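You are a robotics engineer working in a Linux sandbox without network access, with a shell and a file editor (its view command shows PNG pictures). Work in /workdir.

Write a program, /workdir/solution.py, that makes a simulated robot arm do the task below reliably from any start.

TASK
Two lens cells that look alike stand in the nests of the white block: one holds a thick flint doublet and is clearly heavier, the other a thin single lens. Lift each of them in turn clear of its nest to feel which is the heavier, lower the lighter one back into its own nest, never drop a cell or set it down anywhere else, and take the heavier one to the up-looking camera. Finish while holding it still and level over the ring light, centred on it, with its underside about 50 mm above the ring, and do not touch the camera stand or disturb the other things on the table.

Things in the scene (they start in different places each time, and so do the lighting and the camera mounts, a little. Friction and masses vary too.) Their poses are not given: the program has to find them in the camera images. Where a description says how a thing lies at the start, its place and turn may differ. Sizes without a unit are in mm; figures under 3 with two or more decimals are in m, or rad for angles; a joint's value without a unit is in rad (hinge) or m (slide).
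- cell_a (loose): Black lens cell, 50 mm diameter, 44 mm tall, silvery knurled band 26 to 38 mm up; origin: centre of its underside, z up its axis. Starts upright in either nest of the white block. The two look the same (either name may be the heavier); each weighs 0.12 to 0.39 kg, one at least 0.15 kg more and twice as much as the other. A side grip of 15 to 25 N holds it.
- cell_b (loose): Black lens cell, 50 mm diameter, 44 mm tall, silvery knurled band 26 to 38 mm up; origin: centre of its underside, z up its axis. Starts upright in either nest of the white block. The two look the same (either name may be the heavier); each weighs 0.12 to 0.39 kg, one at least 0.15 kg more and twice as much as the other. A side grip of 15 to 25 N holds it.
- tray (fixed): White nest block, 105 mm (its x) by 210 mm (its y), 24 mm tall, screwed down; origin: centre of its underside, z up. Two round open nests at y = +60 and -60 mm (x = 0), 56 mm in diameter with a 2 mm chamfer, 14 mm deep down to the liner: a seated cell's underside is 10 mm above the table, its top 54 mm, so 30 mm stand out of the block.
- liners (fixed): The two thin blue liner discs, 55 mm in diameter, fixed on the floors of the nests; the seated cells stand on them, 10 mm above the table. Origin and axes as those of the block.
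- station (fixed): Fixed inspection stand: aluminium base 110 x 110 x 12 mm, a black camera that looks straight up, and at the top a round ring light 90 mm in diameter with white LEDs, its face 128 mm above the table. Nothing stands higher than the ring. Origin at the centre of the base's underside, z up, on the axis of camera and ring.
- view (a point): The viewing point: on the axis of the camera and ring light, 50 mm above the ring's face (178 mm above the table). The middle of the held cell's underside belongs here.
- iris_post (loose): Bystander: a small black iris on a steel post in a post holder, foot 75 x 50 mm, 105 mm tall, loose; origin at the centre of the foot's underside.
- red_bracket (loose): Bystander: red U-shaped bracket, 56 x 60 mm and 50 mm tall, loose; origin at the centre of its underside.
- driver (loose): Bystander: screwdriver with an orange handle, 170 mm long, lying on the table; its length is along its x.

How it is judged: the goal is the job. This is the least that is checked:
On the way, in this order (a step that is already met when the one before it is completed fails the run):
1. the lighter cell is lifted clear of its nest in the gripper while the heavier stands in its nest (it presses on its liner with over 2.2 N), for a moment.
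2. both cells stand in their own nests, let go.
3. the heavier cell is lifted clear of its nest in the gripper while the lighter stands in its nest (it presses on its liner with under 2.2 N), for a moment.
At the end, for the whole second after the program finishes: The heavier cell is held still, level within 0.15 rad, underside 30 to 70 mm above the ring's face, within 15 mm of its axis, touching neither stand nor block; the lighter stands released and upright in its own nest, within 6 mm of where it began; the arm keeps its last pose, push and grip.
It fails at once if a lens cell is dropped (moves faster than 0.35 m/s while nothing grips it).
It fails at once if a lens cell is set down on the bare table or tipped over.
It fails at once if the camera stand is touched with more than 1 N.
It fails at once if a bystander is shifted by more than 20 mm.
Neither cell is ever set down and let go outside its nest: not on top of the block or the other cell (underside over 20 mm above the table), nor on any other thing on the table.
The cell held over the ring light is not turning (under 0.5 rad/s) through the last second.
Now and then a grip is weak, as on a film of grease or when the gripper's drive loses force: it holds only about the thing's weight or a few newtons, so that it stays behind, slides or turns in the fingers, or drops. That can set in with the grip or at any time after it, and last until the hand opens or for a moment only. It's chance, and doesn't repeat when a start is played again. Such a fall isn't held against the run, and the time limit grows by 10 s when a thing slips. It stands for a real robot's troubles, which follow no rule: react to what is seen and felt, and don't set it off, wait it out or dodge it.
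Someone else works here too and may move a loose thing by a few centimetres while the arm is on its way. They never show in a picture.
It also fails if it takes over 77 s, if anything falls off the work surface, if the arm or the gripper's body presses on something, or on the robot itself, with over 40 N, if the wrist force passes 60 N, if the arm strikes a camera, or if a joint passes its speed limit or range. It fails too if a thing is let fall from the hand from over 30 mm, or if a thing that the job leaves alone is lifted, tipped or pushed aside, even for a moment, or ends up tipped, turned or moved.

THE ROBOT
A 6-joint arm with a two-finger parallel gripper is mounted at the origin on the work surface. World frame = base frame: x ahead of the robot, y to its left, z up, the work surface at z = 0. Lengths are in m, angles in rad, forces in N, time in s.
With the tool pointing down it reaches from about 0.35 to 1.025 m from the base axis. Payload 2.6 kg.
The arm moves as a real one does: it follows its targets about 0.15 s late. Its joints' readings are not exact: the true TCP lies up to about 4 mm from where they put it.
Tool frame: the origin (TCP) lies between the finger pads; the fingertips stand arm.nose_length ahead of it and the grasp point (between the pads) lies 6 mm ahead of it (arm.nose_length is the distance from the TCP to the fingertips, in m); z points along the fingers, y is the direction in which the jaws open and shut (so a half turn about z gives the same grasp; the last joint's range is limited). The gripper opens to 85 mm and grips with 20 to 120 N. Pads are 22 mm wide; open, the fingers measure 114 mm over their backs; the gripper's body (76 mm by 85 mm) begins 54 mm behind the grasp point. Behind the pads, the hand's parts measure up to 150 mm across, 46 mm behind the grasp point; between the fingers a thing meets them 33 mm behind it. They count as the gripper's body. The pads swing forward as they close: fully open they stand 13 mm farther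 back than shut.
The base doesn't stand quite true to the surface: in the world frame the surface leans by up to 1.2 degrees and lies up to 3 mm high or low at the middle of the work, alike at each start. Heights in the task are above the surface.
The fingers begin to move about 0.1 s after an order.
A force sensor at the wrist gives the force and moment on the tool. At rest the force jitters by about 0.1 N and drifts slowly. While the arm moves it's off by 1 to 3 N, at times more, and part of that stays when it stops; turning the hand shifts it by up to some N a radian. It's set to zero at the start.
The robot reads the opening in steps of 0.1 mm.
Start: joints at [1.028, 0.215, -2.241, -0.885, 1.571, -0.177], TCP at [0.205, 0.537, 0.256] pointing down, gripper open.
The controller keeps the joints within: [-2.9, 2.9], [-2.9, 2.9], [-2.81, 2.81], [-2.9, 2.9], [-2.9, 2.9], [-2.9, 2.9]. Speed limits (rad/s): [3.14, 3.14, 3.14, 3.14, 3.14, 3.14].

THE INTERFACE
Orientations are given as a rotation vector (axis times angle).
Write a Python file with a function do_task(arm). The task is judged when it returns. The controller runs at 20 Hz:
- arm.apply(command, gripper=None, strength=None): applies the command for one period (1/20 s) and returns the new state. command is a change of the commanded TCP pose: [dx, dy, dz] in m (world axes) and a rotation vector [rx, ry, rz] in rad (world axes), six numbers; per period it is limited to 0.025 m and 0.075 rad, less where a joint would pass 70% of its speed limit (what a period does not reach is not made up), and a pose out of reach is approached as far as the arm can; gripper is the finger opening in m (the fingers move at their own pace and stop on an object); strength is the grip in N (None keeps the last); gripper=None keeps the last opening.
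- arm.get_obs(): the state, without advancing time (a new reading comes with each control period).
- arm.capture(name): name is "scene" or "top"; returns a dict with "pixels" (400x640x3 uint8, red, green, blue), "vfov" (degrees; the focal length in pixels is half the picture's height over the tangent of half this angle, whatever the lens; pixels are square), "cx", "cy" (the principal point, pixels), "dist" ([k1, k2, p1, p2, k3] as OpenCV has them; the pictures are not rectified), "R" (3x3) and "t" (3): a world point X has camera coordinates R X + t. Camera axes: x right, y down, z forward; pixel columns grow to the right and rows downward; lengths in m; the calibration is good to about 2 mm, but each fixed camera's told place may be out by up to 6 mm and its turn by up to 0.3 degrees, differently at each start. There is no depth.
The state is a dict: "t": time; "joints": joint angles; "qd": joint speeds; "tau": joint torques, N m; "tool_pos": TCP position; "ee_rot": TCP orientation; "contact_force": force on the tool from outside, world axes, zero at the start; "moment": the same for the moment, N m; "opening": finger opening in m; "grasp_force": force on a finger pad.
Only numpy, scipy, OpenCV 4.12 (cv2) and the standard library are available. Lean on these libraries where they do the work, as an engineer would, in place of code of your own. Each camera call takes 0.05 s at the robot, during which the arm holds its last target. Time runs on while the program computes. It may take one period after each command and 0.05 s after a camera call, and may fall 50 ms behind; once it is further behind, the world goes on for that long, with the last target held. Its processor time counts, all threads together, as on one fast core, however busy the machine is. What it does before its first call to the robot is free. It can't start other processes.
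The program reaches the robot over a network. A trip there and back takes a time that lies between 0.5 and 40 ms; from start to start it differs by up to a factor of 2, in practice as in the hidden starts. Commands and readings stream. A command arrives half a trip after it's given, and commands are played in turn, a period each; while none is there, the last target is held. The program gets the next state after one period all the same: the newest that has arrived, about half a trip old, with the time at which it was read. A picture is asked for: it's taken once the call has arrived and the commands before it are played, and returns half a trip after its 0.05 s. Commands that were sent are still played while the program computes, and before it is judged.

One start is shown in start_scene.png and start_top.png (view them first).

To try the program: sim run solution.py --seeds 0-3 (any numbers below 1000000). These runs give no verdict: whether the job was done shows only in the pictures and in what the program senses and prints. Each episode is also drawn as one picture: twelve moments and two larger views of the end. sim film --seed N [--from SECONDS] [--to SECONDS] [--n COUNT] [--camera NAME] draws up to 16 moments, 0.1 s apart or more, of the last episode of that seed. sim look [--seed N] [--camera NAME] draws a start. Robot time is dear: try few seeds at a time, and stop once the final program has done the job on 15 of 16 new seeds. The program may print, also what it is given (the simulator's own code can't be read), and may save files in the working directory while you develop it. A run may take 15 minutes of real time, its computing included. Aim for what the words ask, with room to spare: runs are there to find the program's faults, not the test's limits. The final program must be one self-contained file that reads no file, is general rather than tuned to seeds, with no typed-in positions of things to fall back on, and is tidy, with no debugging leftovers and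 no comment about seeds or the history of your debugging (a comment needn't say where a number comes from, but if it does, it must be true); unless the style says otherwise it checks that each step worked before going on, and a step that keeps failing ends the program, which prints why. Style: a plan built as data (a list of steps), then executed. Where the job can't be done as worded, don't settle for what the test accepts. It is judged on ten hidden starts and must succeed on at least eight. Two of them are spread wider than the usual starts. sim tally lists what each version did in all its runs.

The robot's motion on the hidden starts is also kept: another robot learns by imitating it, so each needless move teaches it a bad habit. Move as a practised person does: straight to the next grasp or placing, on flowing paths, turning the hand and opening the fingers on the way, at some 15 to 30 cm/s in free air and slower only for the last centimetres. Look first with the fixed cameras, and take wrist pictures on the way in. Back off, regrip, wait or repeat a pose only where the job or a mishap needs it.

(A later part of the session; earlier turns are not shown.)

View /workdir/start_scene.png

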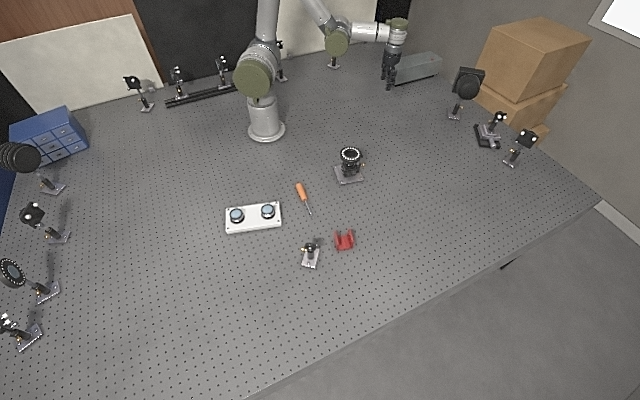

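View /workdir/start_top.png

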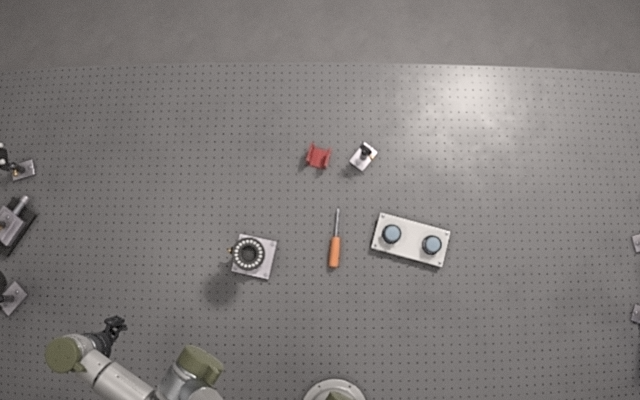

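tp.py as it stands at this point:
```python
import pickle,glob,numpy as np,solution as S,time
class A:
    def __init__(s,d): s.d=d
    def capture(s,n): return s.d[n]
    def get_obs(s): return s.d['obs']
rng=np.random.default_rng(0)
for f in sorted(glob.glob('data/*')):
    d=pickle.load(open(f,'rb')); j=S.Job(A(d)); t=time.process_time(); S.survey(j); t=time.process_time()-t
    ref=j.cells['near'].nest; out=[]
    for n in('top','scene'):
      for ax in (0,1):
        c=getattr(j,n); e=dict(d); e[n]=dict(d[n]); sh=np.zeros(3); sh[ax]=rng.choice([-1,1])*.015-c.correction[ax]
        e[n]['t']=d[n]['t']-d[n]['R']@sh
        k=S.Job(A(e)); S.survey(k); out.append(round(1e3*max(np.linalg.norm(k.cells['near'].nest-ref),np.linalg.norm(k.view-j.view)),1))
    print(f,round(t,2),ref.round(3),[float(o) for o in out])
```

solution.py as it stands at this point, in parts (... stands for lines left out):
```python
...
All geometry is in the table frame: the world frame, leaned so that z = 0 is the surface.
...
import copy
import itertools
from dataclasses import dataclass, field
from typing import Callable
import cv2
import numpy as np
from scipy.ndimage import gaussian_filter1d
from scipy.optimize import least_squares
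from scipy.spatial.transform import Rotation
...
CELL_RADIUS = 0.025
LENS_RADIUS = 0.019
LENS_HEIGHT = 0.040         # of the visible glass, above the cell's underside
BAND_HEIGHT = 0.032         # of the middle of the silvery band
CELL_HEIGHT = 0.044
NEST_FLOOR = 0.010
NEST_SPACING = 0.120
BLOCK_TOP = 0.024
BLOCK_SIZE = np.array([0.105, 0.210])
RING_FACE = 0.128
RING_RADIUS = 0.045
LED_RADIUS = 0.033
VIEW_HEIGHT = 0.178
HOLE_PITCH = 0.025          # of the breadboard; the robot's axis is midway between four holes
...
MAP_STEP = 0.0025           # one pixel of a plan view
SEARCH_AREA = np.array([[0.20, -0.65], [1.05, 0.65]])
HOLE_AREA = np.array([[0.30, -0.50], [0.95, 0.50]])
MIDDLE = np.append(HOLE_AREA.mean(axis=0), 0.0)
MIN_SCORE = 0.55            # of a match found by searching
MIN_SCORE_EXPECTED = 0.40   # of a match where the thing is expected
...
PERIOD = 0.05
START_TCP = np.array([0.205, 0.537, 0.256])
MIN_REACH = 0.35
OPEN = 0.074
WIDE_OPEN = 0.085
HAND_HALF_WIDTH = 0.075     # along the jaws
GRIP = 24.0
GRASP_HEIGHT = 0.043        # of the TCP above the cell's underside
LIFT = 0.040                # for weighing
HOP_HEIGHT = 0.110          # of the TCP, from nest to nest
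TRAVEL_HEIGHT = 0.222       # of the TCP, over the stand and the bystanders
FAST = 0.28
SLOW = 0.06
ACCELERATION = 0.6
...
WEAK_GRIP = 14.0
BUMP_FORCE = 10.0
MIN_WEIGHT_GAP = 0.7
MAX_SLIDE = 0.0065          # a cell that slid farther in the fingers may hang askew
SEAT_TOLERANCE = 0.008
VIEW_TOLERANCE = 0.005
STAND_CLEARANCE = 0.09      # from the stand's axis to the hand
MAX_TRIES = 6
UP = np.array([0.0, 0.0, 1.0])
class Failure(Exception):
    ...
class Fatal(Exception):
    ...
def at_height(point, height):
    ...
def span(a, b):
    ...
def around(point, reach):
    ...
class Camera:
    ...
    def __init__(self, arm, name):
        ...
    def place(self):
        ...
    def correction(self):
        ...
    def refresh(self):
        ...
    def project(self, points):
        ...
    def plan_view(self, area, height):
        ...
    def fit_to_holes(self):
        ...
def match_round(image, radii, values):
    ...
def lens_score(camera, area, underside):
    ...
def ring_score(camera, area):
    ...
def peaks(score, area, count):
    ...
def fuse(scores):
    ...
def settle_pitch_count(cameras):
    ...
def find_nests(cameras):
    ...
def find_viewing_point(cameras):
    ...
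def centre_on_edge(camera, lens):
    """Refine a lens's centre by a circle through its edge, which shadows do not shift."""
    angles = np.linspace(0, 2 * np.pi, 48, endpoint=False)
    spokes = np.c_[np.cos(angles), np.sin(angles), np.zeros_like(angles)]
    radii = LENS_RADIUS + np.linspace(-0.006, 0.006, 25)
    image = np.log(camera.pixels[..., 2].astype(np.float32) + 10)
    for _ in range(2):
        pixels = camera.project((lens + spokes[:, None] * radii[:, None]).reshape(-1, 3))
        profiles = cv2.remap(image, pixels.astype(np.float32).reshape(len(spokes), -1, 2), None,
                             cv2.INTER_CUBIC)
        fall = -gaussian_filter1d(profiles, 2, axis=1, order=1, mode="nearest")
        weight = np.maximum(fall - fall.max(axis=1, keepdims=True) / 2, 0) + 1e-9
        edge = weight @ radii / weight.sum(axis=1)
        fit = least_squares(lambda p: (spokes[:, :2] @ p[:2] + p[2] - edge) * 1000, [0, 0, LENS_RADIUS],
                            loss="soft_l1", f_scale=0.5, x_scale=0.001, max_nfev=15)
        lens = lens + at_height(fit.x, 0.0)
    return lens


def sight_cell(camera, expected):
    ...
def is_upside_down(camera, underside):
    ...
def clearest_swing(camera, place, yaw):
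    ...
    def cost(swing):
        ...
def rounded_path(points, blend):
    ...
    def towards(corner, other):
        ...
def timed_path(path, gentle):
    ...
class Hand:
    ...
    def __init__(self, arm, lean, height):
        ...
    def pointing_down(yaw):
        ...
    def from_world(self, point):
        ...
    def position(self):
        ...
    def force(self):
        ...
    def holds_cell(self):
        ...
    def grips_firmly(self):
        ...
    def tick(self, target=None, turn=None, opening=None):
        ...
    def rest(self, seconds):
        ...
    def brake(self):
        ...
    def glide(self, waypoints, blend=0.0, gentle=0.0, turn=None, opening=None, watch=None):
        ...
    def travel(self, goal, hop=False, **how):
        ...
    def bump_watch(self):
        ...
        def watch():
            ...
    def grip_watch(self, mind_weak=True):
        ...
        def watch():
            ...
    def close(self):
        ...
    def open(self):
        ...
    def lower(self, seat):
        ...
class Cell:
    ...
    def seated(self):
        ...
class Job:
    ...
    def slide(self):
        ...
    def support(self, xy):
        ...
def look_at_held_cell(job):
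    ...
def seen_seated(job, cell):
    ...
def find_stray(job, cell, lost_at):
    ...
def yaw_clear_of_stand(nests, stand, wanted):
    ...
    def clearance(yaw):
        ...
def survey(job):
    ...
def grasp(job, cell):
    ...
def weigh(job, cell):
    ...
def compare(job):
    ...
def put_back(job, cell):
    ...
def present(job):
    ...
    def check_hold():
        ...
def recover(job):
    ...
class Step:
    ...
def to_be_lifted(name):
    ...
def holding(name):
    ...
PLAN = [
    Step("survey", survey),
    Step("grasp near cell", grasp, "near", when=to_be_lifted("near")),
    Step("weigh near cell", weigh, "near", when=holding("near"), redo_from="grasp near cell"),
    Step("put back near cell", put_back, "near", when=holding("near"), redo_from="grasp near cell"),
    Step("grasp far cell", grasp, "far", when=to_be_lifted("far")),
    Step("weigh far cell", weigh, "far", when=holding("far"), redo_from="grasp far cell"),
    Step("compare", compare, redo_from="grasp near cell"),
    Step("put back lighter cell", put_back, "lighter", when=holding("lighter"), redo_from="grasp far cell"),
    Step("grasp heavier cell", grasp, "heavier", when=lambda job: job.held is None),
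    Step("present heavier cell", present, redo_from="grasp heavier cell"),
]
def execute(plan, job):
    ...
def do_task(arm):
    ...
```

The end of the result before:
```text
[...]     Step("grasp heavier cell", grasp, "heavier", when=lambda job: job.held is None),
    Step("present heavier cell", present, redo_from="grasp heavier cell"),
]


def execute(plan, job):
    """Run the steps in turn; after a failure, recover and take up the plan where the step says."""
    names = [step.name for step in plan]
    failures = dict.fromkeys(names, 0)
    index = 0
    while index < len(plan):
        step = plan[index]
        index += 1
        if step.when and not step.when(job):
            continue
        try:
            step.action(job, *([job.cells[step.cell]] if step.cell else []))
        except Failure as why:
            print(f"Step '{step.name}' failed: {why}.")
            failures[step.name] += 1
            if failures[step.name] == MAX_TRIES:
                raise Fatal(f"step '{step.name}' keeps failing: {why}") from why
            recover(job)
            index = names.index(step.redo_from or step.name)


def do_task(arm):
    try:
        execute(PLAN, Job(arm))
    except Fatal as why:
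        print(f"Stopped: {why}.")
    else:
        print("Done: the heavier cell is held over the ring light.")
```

```bash
cd /workdir; sed -i 's/which shadows do not shift/which shadows hardly shift/' solution.py; python tp.py | head -2; sim run solution.py --seeds 300-307 | grep -v drawn
```

```text
data/p000.pkl 0.34 [0.496 0.325 0.01 ] [0.1, 0.0, 0.0, 0.0]
data/p001.pkl 0.32 [ 0.446 -0.294  0.01 ] [0.0, 0.0, 0.2, 0.1]
seed 300: ran (14.17 s, 0.09 s of it while the program computed)
  peaks (forces smoothed over 0.04 s; joint_speed as a share of its limit): {'wrist_N': 5.75, 'joint_speed': 0.42}
  printed:
    The cells weigh 1.10 N and 3.23 N.
    The cell's underside is 2 mm off the ring's axis, 48 mm above its face.
    Done: the heavier cell is held over the ring light.
seed 301: ran (20.12 s, 0.1 s of it while the program computed)
  peaks (forces smoothed over 0.04 s; joint_speed as a share of its limit): {'wrist_N': 6.69, 'joint_speed': 0.21}
  printed:
    The cells weigh 1.32 N and 4.07 N.
    The cell's underside is 2 mm off the ring's axis, 51 mm above its face.
    Done: the heavier cell is held over the ring light.
seed 302: ran (14.29 s, 0.08 s of it while the program computed)
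  peaks (forces smoothed over 0.04 s; joint_speed as a share of its limit): {'wrist_N': 7.69, 'joint_speed': 0.33}
  printed:
    The cells weigh 1.42 N and 2.72 N.
    The cell's underside is 4 mm off the ring's axis, 48 mm above its face.
    Done: the heavier cell is held over the ring light.
seed 303: ran (19.17 s, 0.07 s of it while the program computed)
  peaks (forces smoothed over 0.04 s; joint_speed as a share of its limit): {'wrist_N': 10.76, 'joint_speed': 0.3}
  printed:
    The cells weigh 1.15 N and 3.87 N.
    The cell's underside is 2 mm off the ring's axis, 48 mm above its face.
    Done: the heavier cell is held over the ring light.
seed 304: ran (16.76 s)
  peaks (forces smoothed over 0.04 s; joint_speed as a share of its limit): {'wrist_N': 6.01, 'joint_speed': 0.19}
  printed:
    The cells weigh 1.63 N and 3.38 N.
    The cell's underside is 1 mm off the ring's axis, 51 mm above its face.
    Done: the heavier cell is held over the ring light.
seed 305: ran (19.53 s)
  peaks (forces smoothed over 0.04 s; joint_speed as a share of its limit): {'wrist_N': 10.26, 'joint_speed': 0.34}
  printed:
    The cells weigh 1.56 N and 3.45 N.
    The cell's underside is 1 mm off the ring's axis, 46 mm above its face.
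    Done: the heavier cell is held over the ring light.
seed 306: ran (15.0 s, 0.09 s of it while the program computed)
  peaks (forces smoothed over 0.04 s; joint_speed as a share of its limit): {'wrist_N': 6.08, 'joint_speed': 0.27}
  printed:
    The cells weigh 1.65 N and 3.51 N.
    The cell's underside is 2 mm off the ring's axis, 49 mm above its face.
    Done: the heavier cell is held over the ring light.
seed 307: ran (26.17 s)
  peaks (forces smoothed over 0.04 s; joint_speed as a share of its limit): {'wrist_N': 6.36, 'joint_speed': 0.23}
  printed:
    Step 'weigh near cell' failed: the cell left the fingers.
    Step 'weigh near cell' failed: the grip went weak.
    The cells weigh 1.69 N and 3.80 N.
    The cell's underside is 1 mm off the ring's axis, 51 mm above its face.
    Done: the heavier cell is held over the ring light.
8 run
```

```bash
cd /workdir; sim run solution.py --seeds 308-315 | grep -v drawn; sim tally | tail -12; python - <<'E'
import cv2,glob,numpy as np
T=[]
for s in range(300,316):
    f=sorted(glob.glob('pics/film_*_%d.png'%s))[-1]; im=cv2.imread(f)
    c=im[675+90:675+330,600+110:600+440]; c=cv2.resize(c,None,fx=1.45,fy=1.45,interpolation=cv2.INTER_CUBIC); cv2.putText(c,str(s),(5,20),0,.7,(0,255,255),2); T.append(c)
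cv2.imwrite('m.png',np.vstack([np.hstack(T[i:i+4]) for i in range(0,16,4)]))
E
```

View /workdir/m.png

```text
seed 308: ran (14.67 s, 0.07 s of it while the program computed)
  peaks (forces smoothed over 0.04 s; joint_speed as a share of its limit): {'wrist_N': 7.28, 'joint_speed': 0.28}
  printed:
    The cells weigh 1.23 N and 3.68 N.
    The cell's underside is 2 mm off the ring's axis, 50 mm above its face.
    Done: the heavier cell is held over the ring light.
seed 309: ran (16.06 s, 0.09 s of it while the program computed)
  peaks (forces smoothed over 0.04 s; joint_speed as a share of its limit): {'wrist_N': 12.19, 'joint_speed': 0.43}
  printed:
    The cells weigh 1.57 N and 3.27 N.
    The cell's underside is 3 mm off the ring's axis, 48 mm above its face.
    Done: the heavier cell is held over the ring light.
seed 310: ran (19.75 s, 0.11 s of it while the program computed)
  peaks (forces smoothed over 0.04 s; joint_speed as a share of its limit): {'wrist_N': 6.52, 'joint_speed': 0.23}
  printed:
    The cells weigh 1.23 N and 3.65 N.
    The cell's underside is 1 mm off the ring's axis, 49 mm above its face.
    Done: the heavier cell is held over the ring light.
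seed 311: ran (15.83 s, 0.07 s of it while the program computed)
  peaks (forces smoothed over 0.04 s; joint_speed as a share of its limit): {'wrist_N': 8.95, 'joint_speed': 0.24}
  printed:
    The cells weigh 2.07 N and 3.71 N.
    The cell's underside is 1 mm off the ring's axis, 51 mm above its face.
    Done: the heavier cell is held over the ring light.
seed 312: ran (19.66 s, 0.08 s of it while the program computed)
  peaks (forces smoothed over 0.04 s; joint_speed as a share of its limit): {'wrist_N': 11.94, 'joint_speed': 0.43}
  printed:
    The cells weigh 1.32 N and 3.33 N.
    The cell's underside is 1 mm off the ring's axis, 47 mm above its face.
    Done: the heavier cell is held over the ring light.
seed 313: ran (16.05 s, 0.09 s of it while the program computed)
  peaks (forces smoothed over 0.04 s; joint_speed as a share of its limit): {'wrist_N': 7.27, 'joint_speed': 0.22}
  printed:
    The cells weigh 1.54 N and 3.21 N.
    The cell's underside is 1 mm off the ring's axis, 51 mm above its face.
    Done: the heavier cell is held over the ring light.
seed 314: ran (14.56 s, 0.08 s of it while the program computed)
  peaks (forces smoothed over 0.04 s; joint_speed as a share of its limit): {'wrist_N': 8.85, 'joint_speed': 0.27}
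  printed:
    The cells weigh 1.67 N and 3.91 N.
    The cell's underside is 3 mm off the ring's axis, 47 mm above its face.
    Done: the heavier cell is held over the ring light.
seed 315: ran (18.25 s, 0.07 s of it while the program computed)
  peaks (forces smoothed over 0.04 s; joint_speed as a share of its limit): {'wrist_N': 6.29, 'joint_speed': 0.32}
  printed:
    Step 'weigh far cell' failed: the cell left the fingers.
    The cells weigh 1.98 N and 4.05 N.
    The cell's underside is 1 mm off the ring's axis, 48 mm above its face.
    Done: the heavier cell is held over the ring light.
8 run
version 1, probe.py: 4 runs, on seeds 0-3; peak wrist force 1 N, highest fall 0 mm, largest shift of a thing to be left alone 0 mm
version 2, probe.py: 12 runs, on seeds 4-15; peak wrist force 1 N, highest fall 0 mm, largest shift of a thing to be left alone 0 mm
version 3, e1.py: 2 runs, on seeds 2-3; peak wrist force 28 N, highest fall 0 mm, largest shift of a thing to be left alone 668 mm
version 4, dev.py: 6 runs, on seeds 4-9; peak wrist force 9 N, highest fall 0 mm, largest shift of a thing to be left alone 604 mm
version 5, dev.py: 6 runs, on seeds 16-21; peak wrist force 19 N, highest fall 2 mm, largest shift of a thing to be left alone 595 mm
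version 6, d1.py: 2 runs, on seeds 16-17; peak wrist force 6 N, highest fall 134 mm, largest shift of a thing to be left alone 244 mm
version 7, d2.py: 1 runs, on seeds 20; peak wrist force 41 N, highest fall 0 mm, largest shift of a thing to be left alone 18 mm
version 8, d2.py: 1 runs, on seeds 20; peak wrist force 22 N, highest fall 3 mm, largest shift of a thing to be left alone 368 mm
version 9, d3.py: 1 runs, on seeds 20; peak wrist force 9 N, highest fall 2 mm, largest shift of a thing to be left alone 367 mm
version 10, d4.py: 1 runs, on seeds 18; peak wrist force 9 N, highest fall 2 mm, largest shift of a thing to be left alone 399 mm
version 11, d5.py: 1 runs, on seeds 9; peak wrist force 7 N, highest fall 4 mm, largest shift of a thing to be left alone 398 mm
version 12, solution.py as it stands: 16 runs, on seeds 300-315; peak wrist force 12 N, highest fall 0 mm, largest shift of a thing to be left alone 660 mm
```

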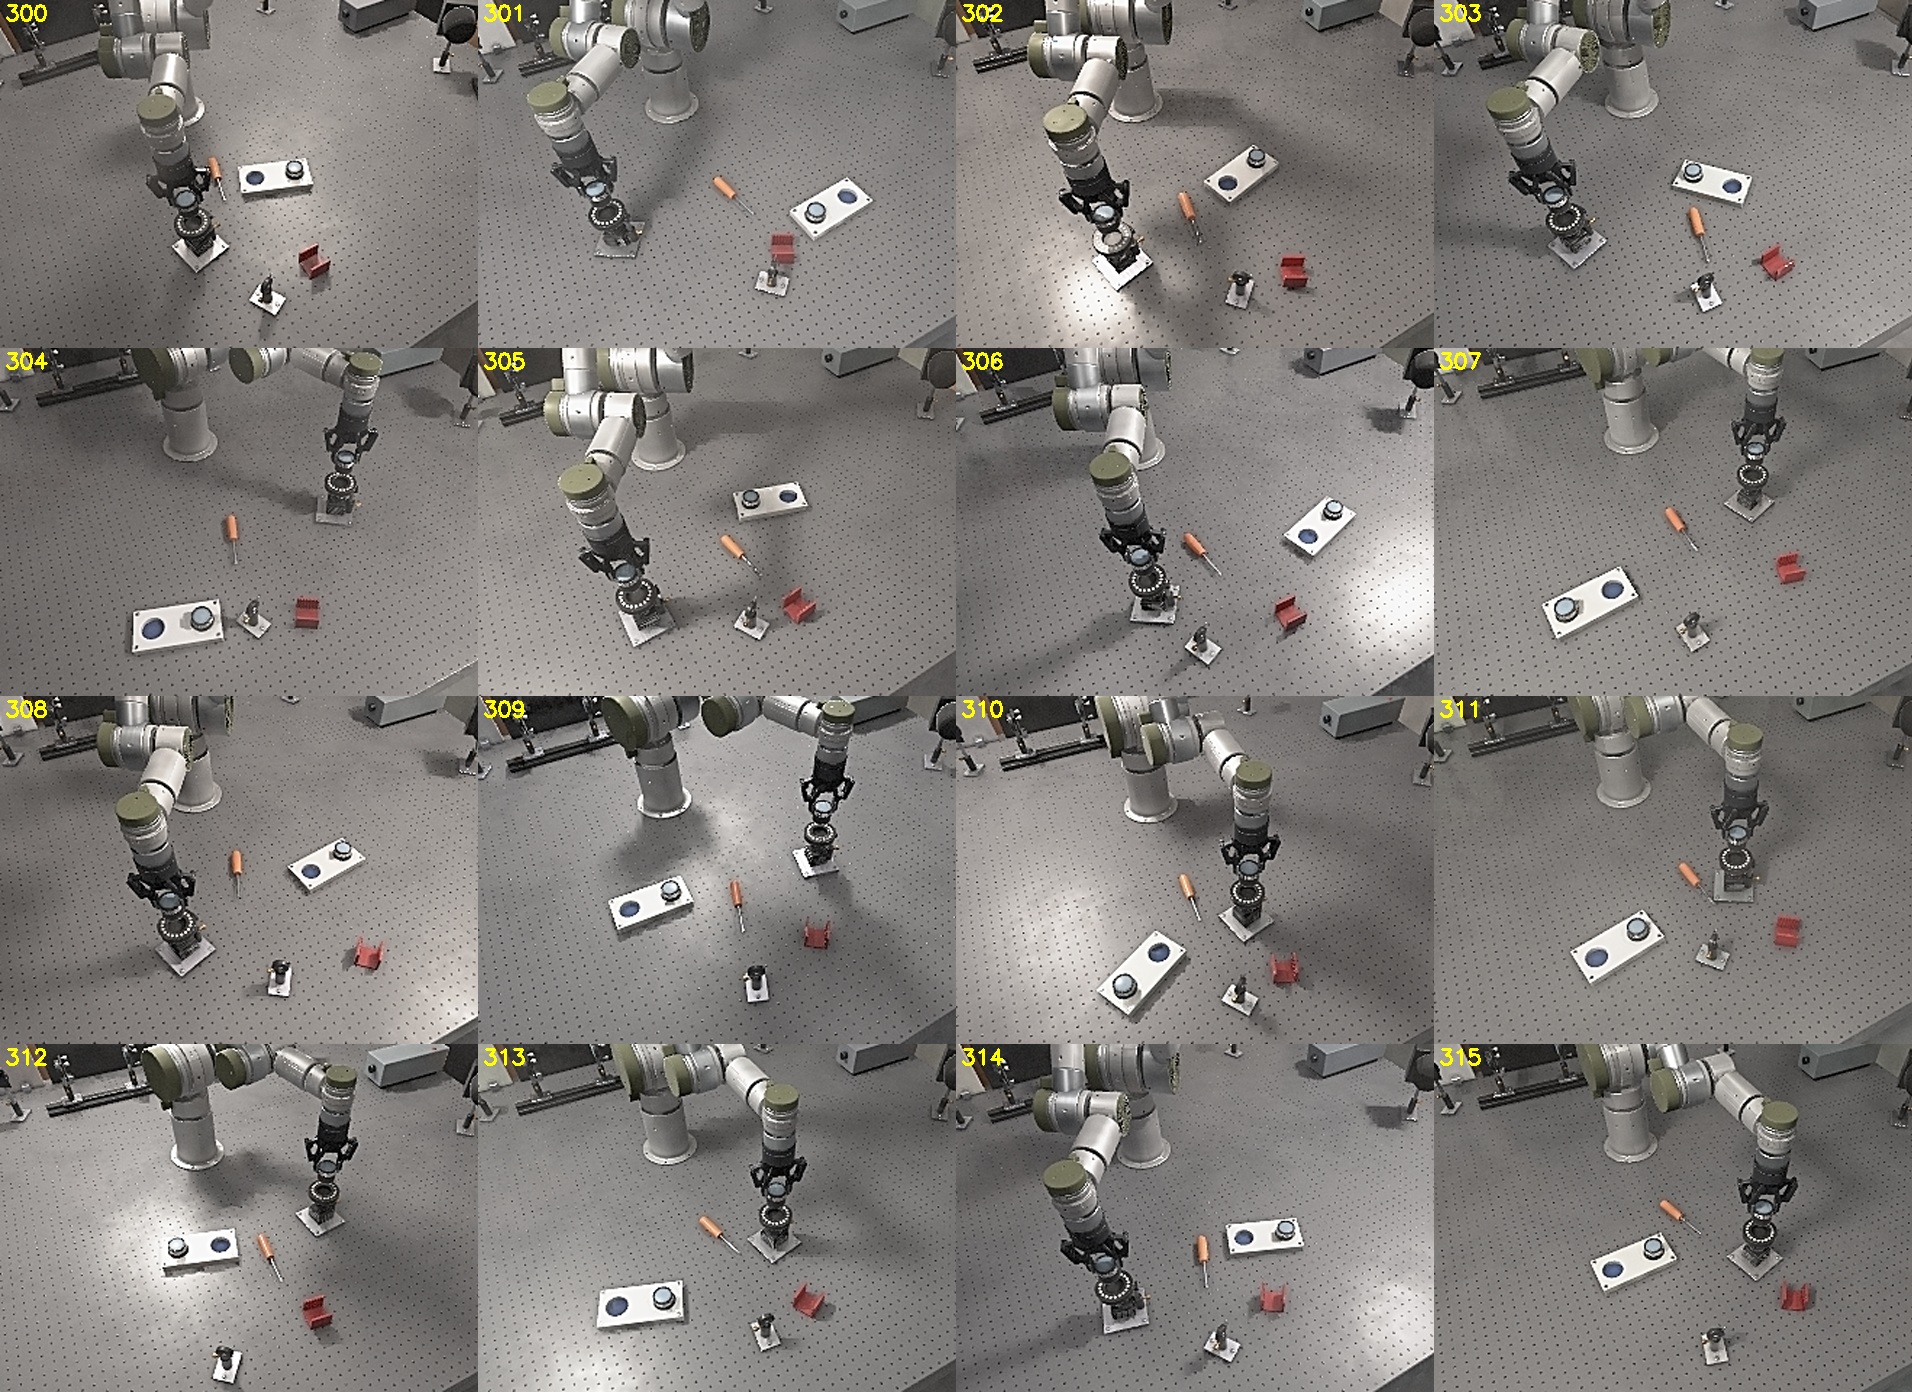

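```bash
cd /workdir; for s in $(seq 300 315); do p=$(sim look --seed $s --camera scene | sed 's/.*: //'); mv $p looks/s$s.png; done; python - <<'E'
import cv2,glob,numpy as np
T=[]
for s in range(300,316):
    e=cv2.imread(sorted(glob.glob('pics/film_*_%d.png'%s))[-1],0)[675:,600:].astype('f4')
    a=cv2.imread('looks/s%d.png'%s,0).astype('f4'); k=450/a.shape[0]
    W=np.array([[1/k,0,a.shape[1]/2-300/k],[0,1/k,0]],'f4')
    _,W=cv2.findTransformECC(cv2.GaussianBlur(e,(0,0),2),cv2.GaussianBlur(a,(0,0),2),W,cv2.MOTION_AFFINE)
    a=cv2.warpAffine(a,W,(600,450),flags=cv2.INTER_LINEAR|cv2.WARP_INVERSE_MAP)
    c=np.dstack([e,e,a])[130:330,130:440].clip(0,255).astype('u1'); c=cv2.resize(c,None,fx=1.55,fy=1.55,interpolation=cv2.INTER_CUBIC); cv2.putText(c,str(s),(5,20),0,.7,(0,255,255),2); T.append(c)
cv2.imwrite('m.png',np.vstack([np.hstack(T[i:i+4]) for i in range(0,16,4)]))
E
```

View /workdir/m.png

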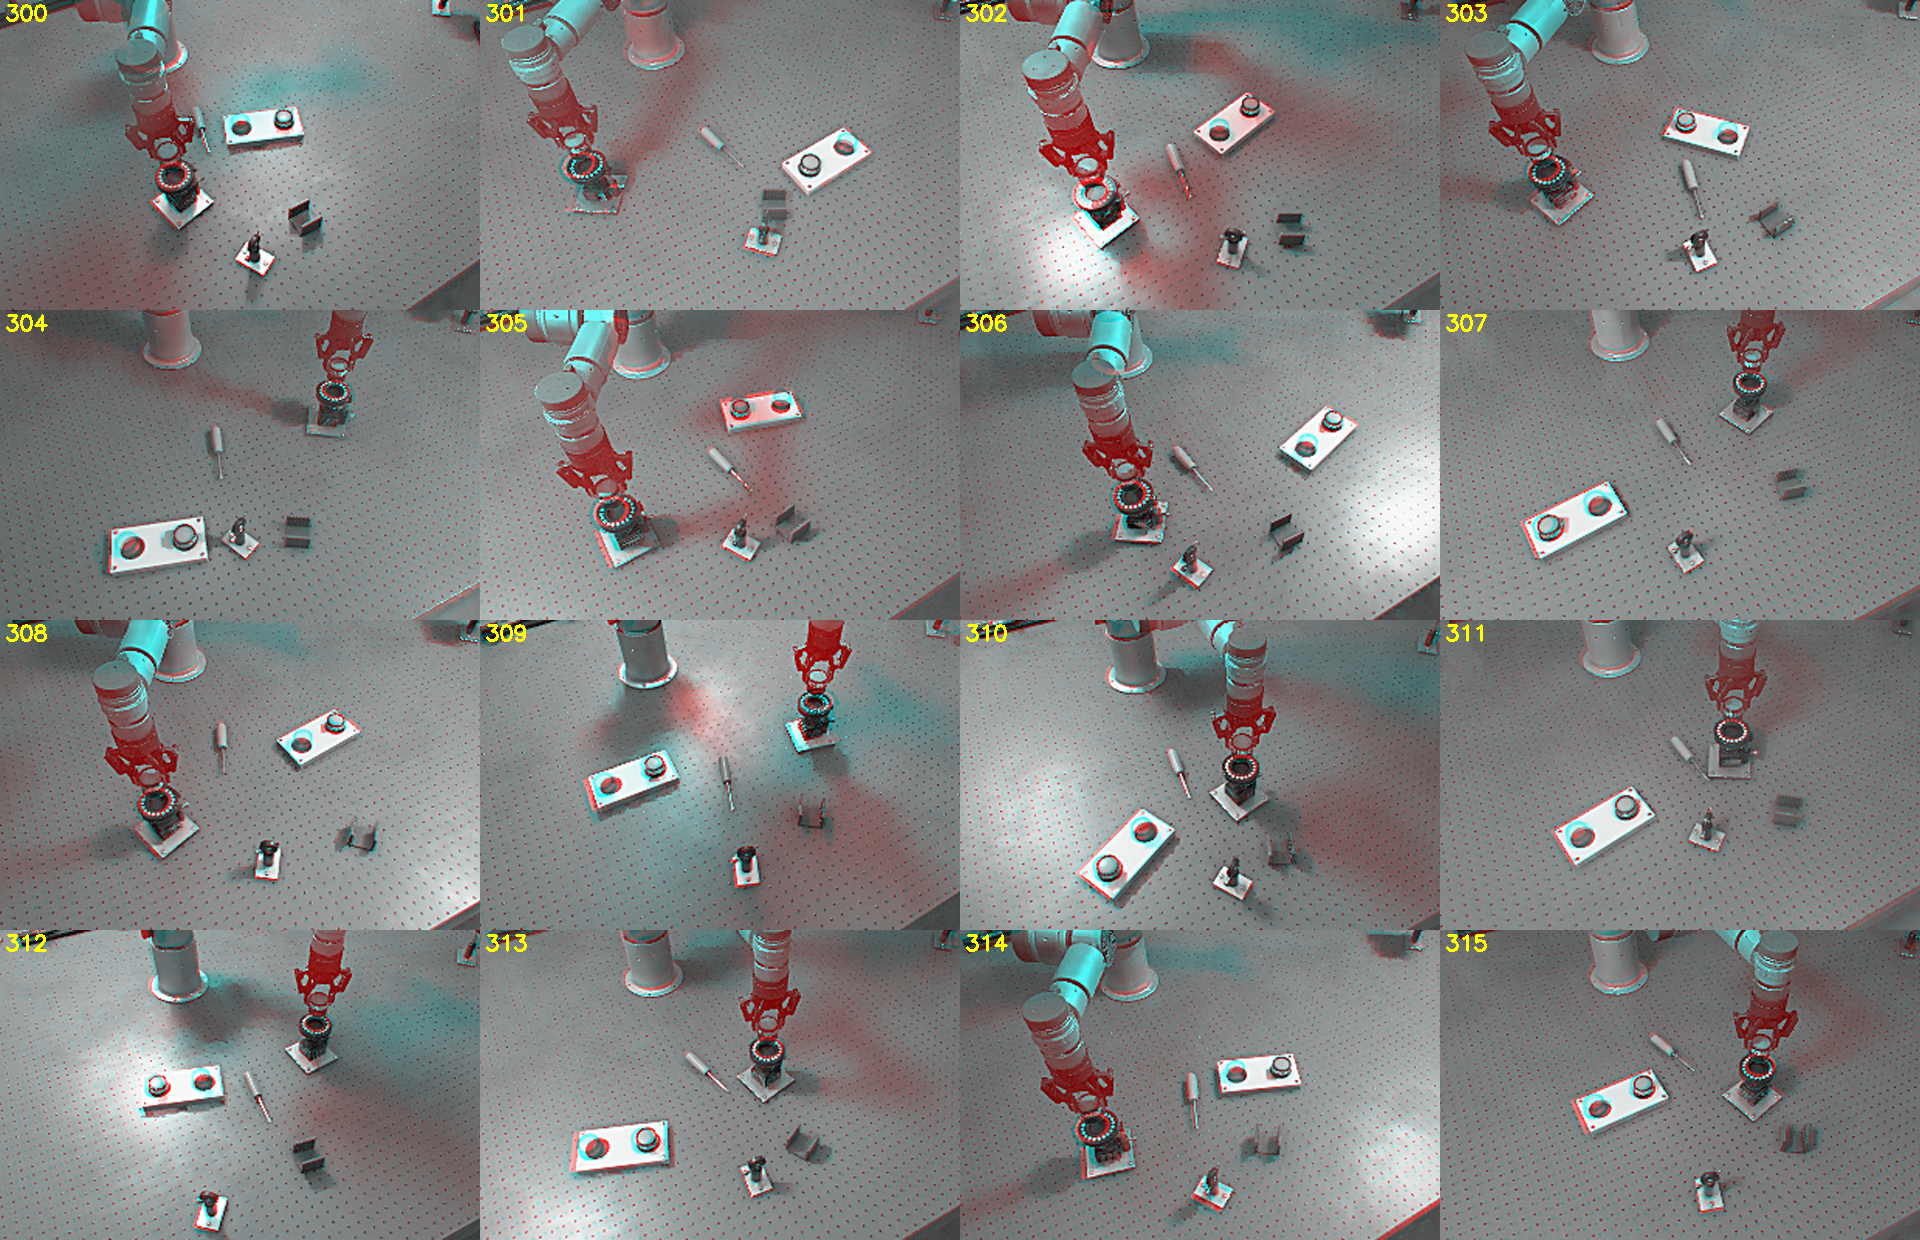

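```bash
cd /workdir; mkdir -p scratch; mv data logs looks *.pkl *.txt m.png scratch/; for f in *.py; do [ $f != solution.py ] && mv $f scratch/; done; rm -rf __pycache__; ls; sim tally | tail -1
```

```text
pics
scratch
solution.py
start_scene.png
start_top.png
version 12, solution.py as it stands: 16 runs, on seeds 300-315; peak wrist force 12 N, highest fall 0 mm, largest shift of a thing to be left alone 660 mm
```

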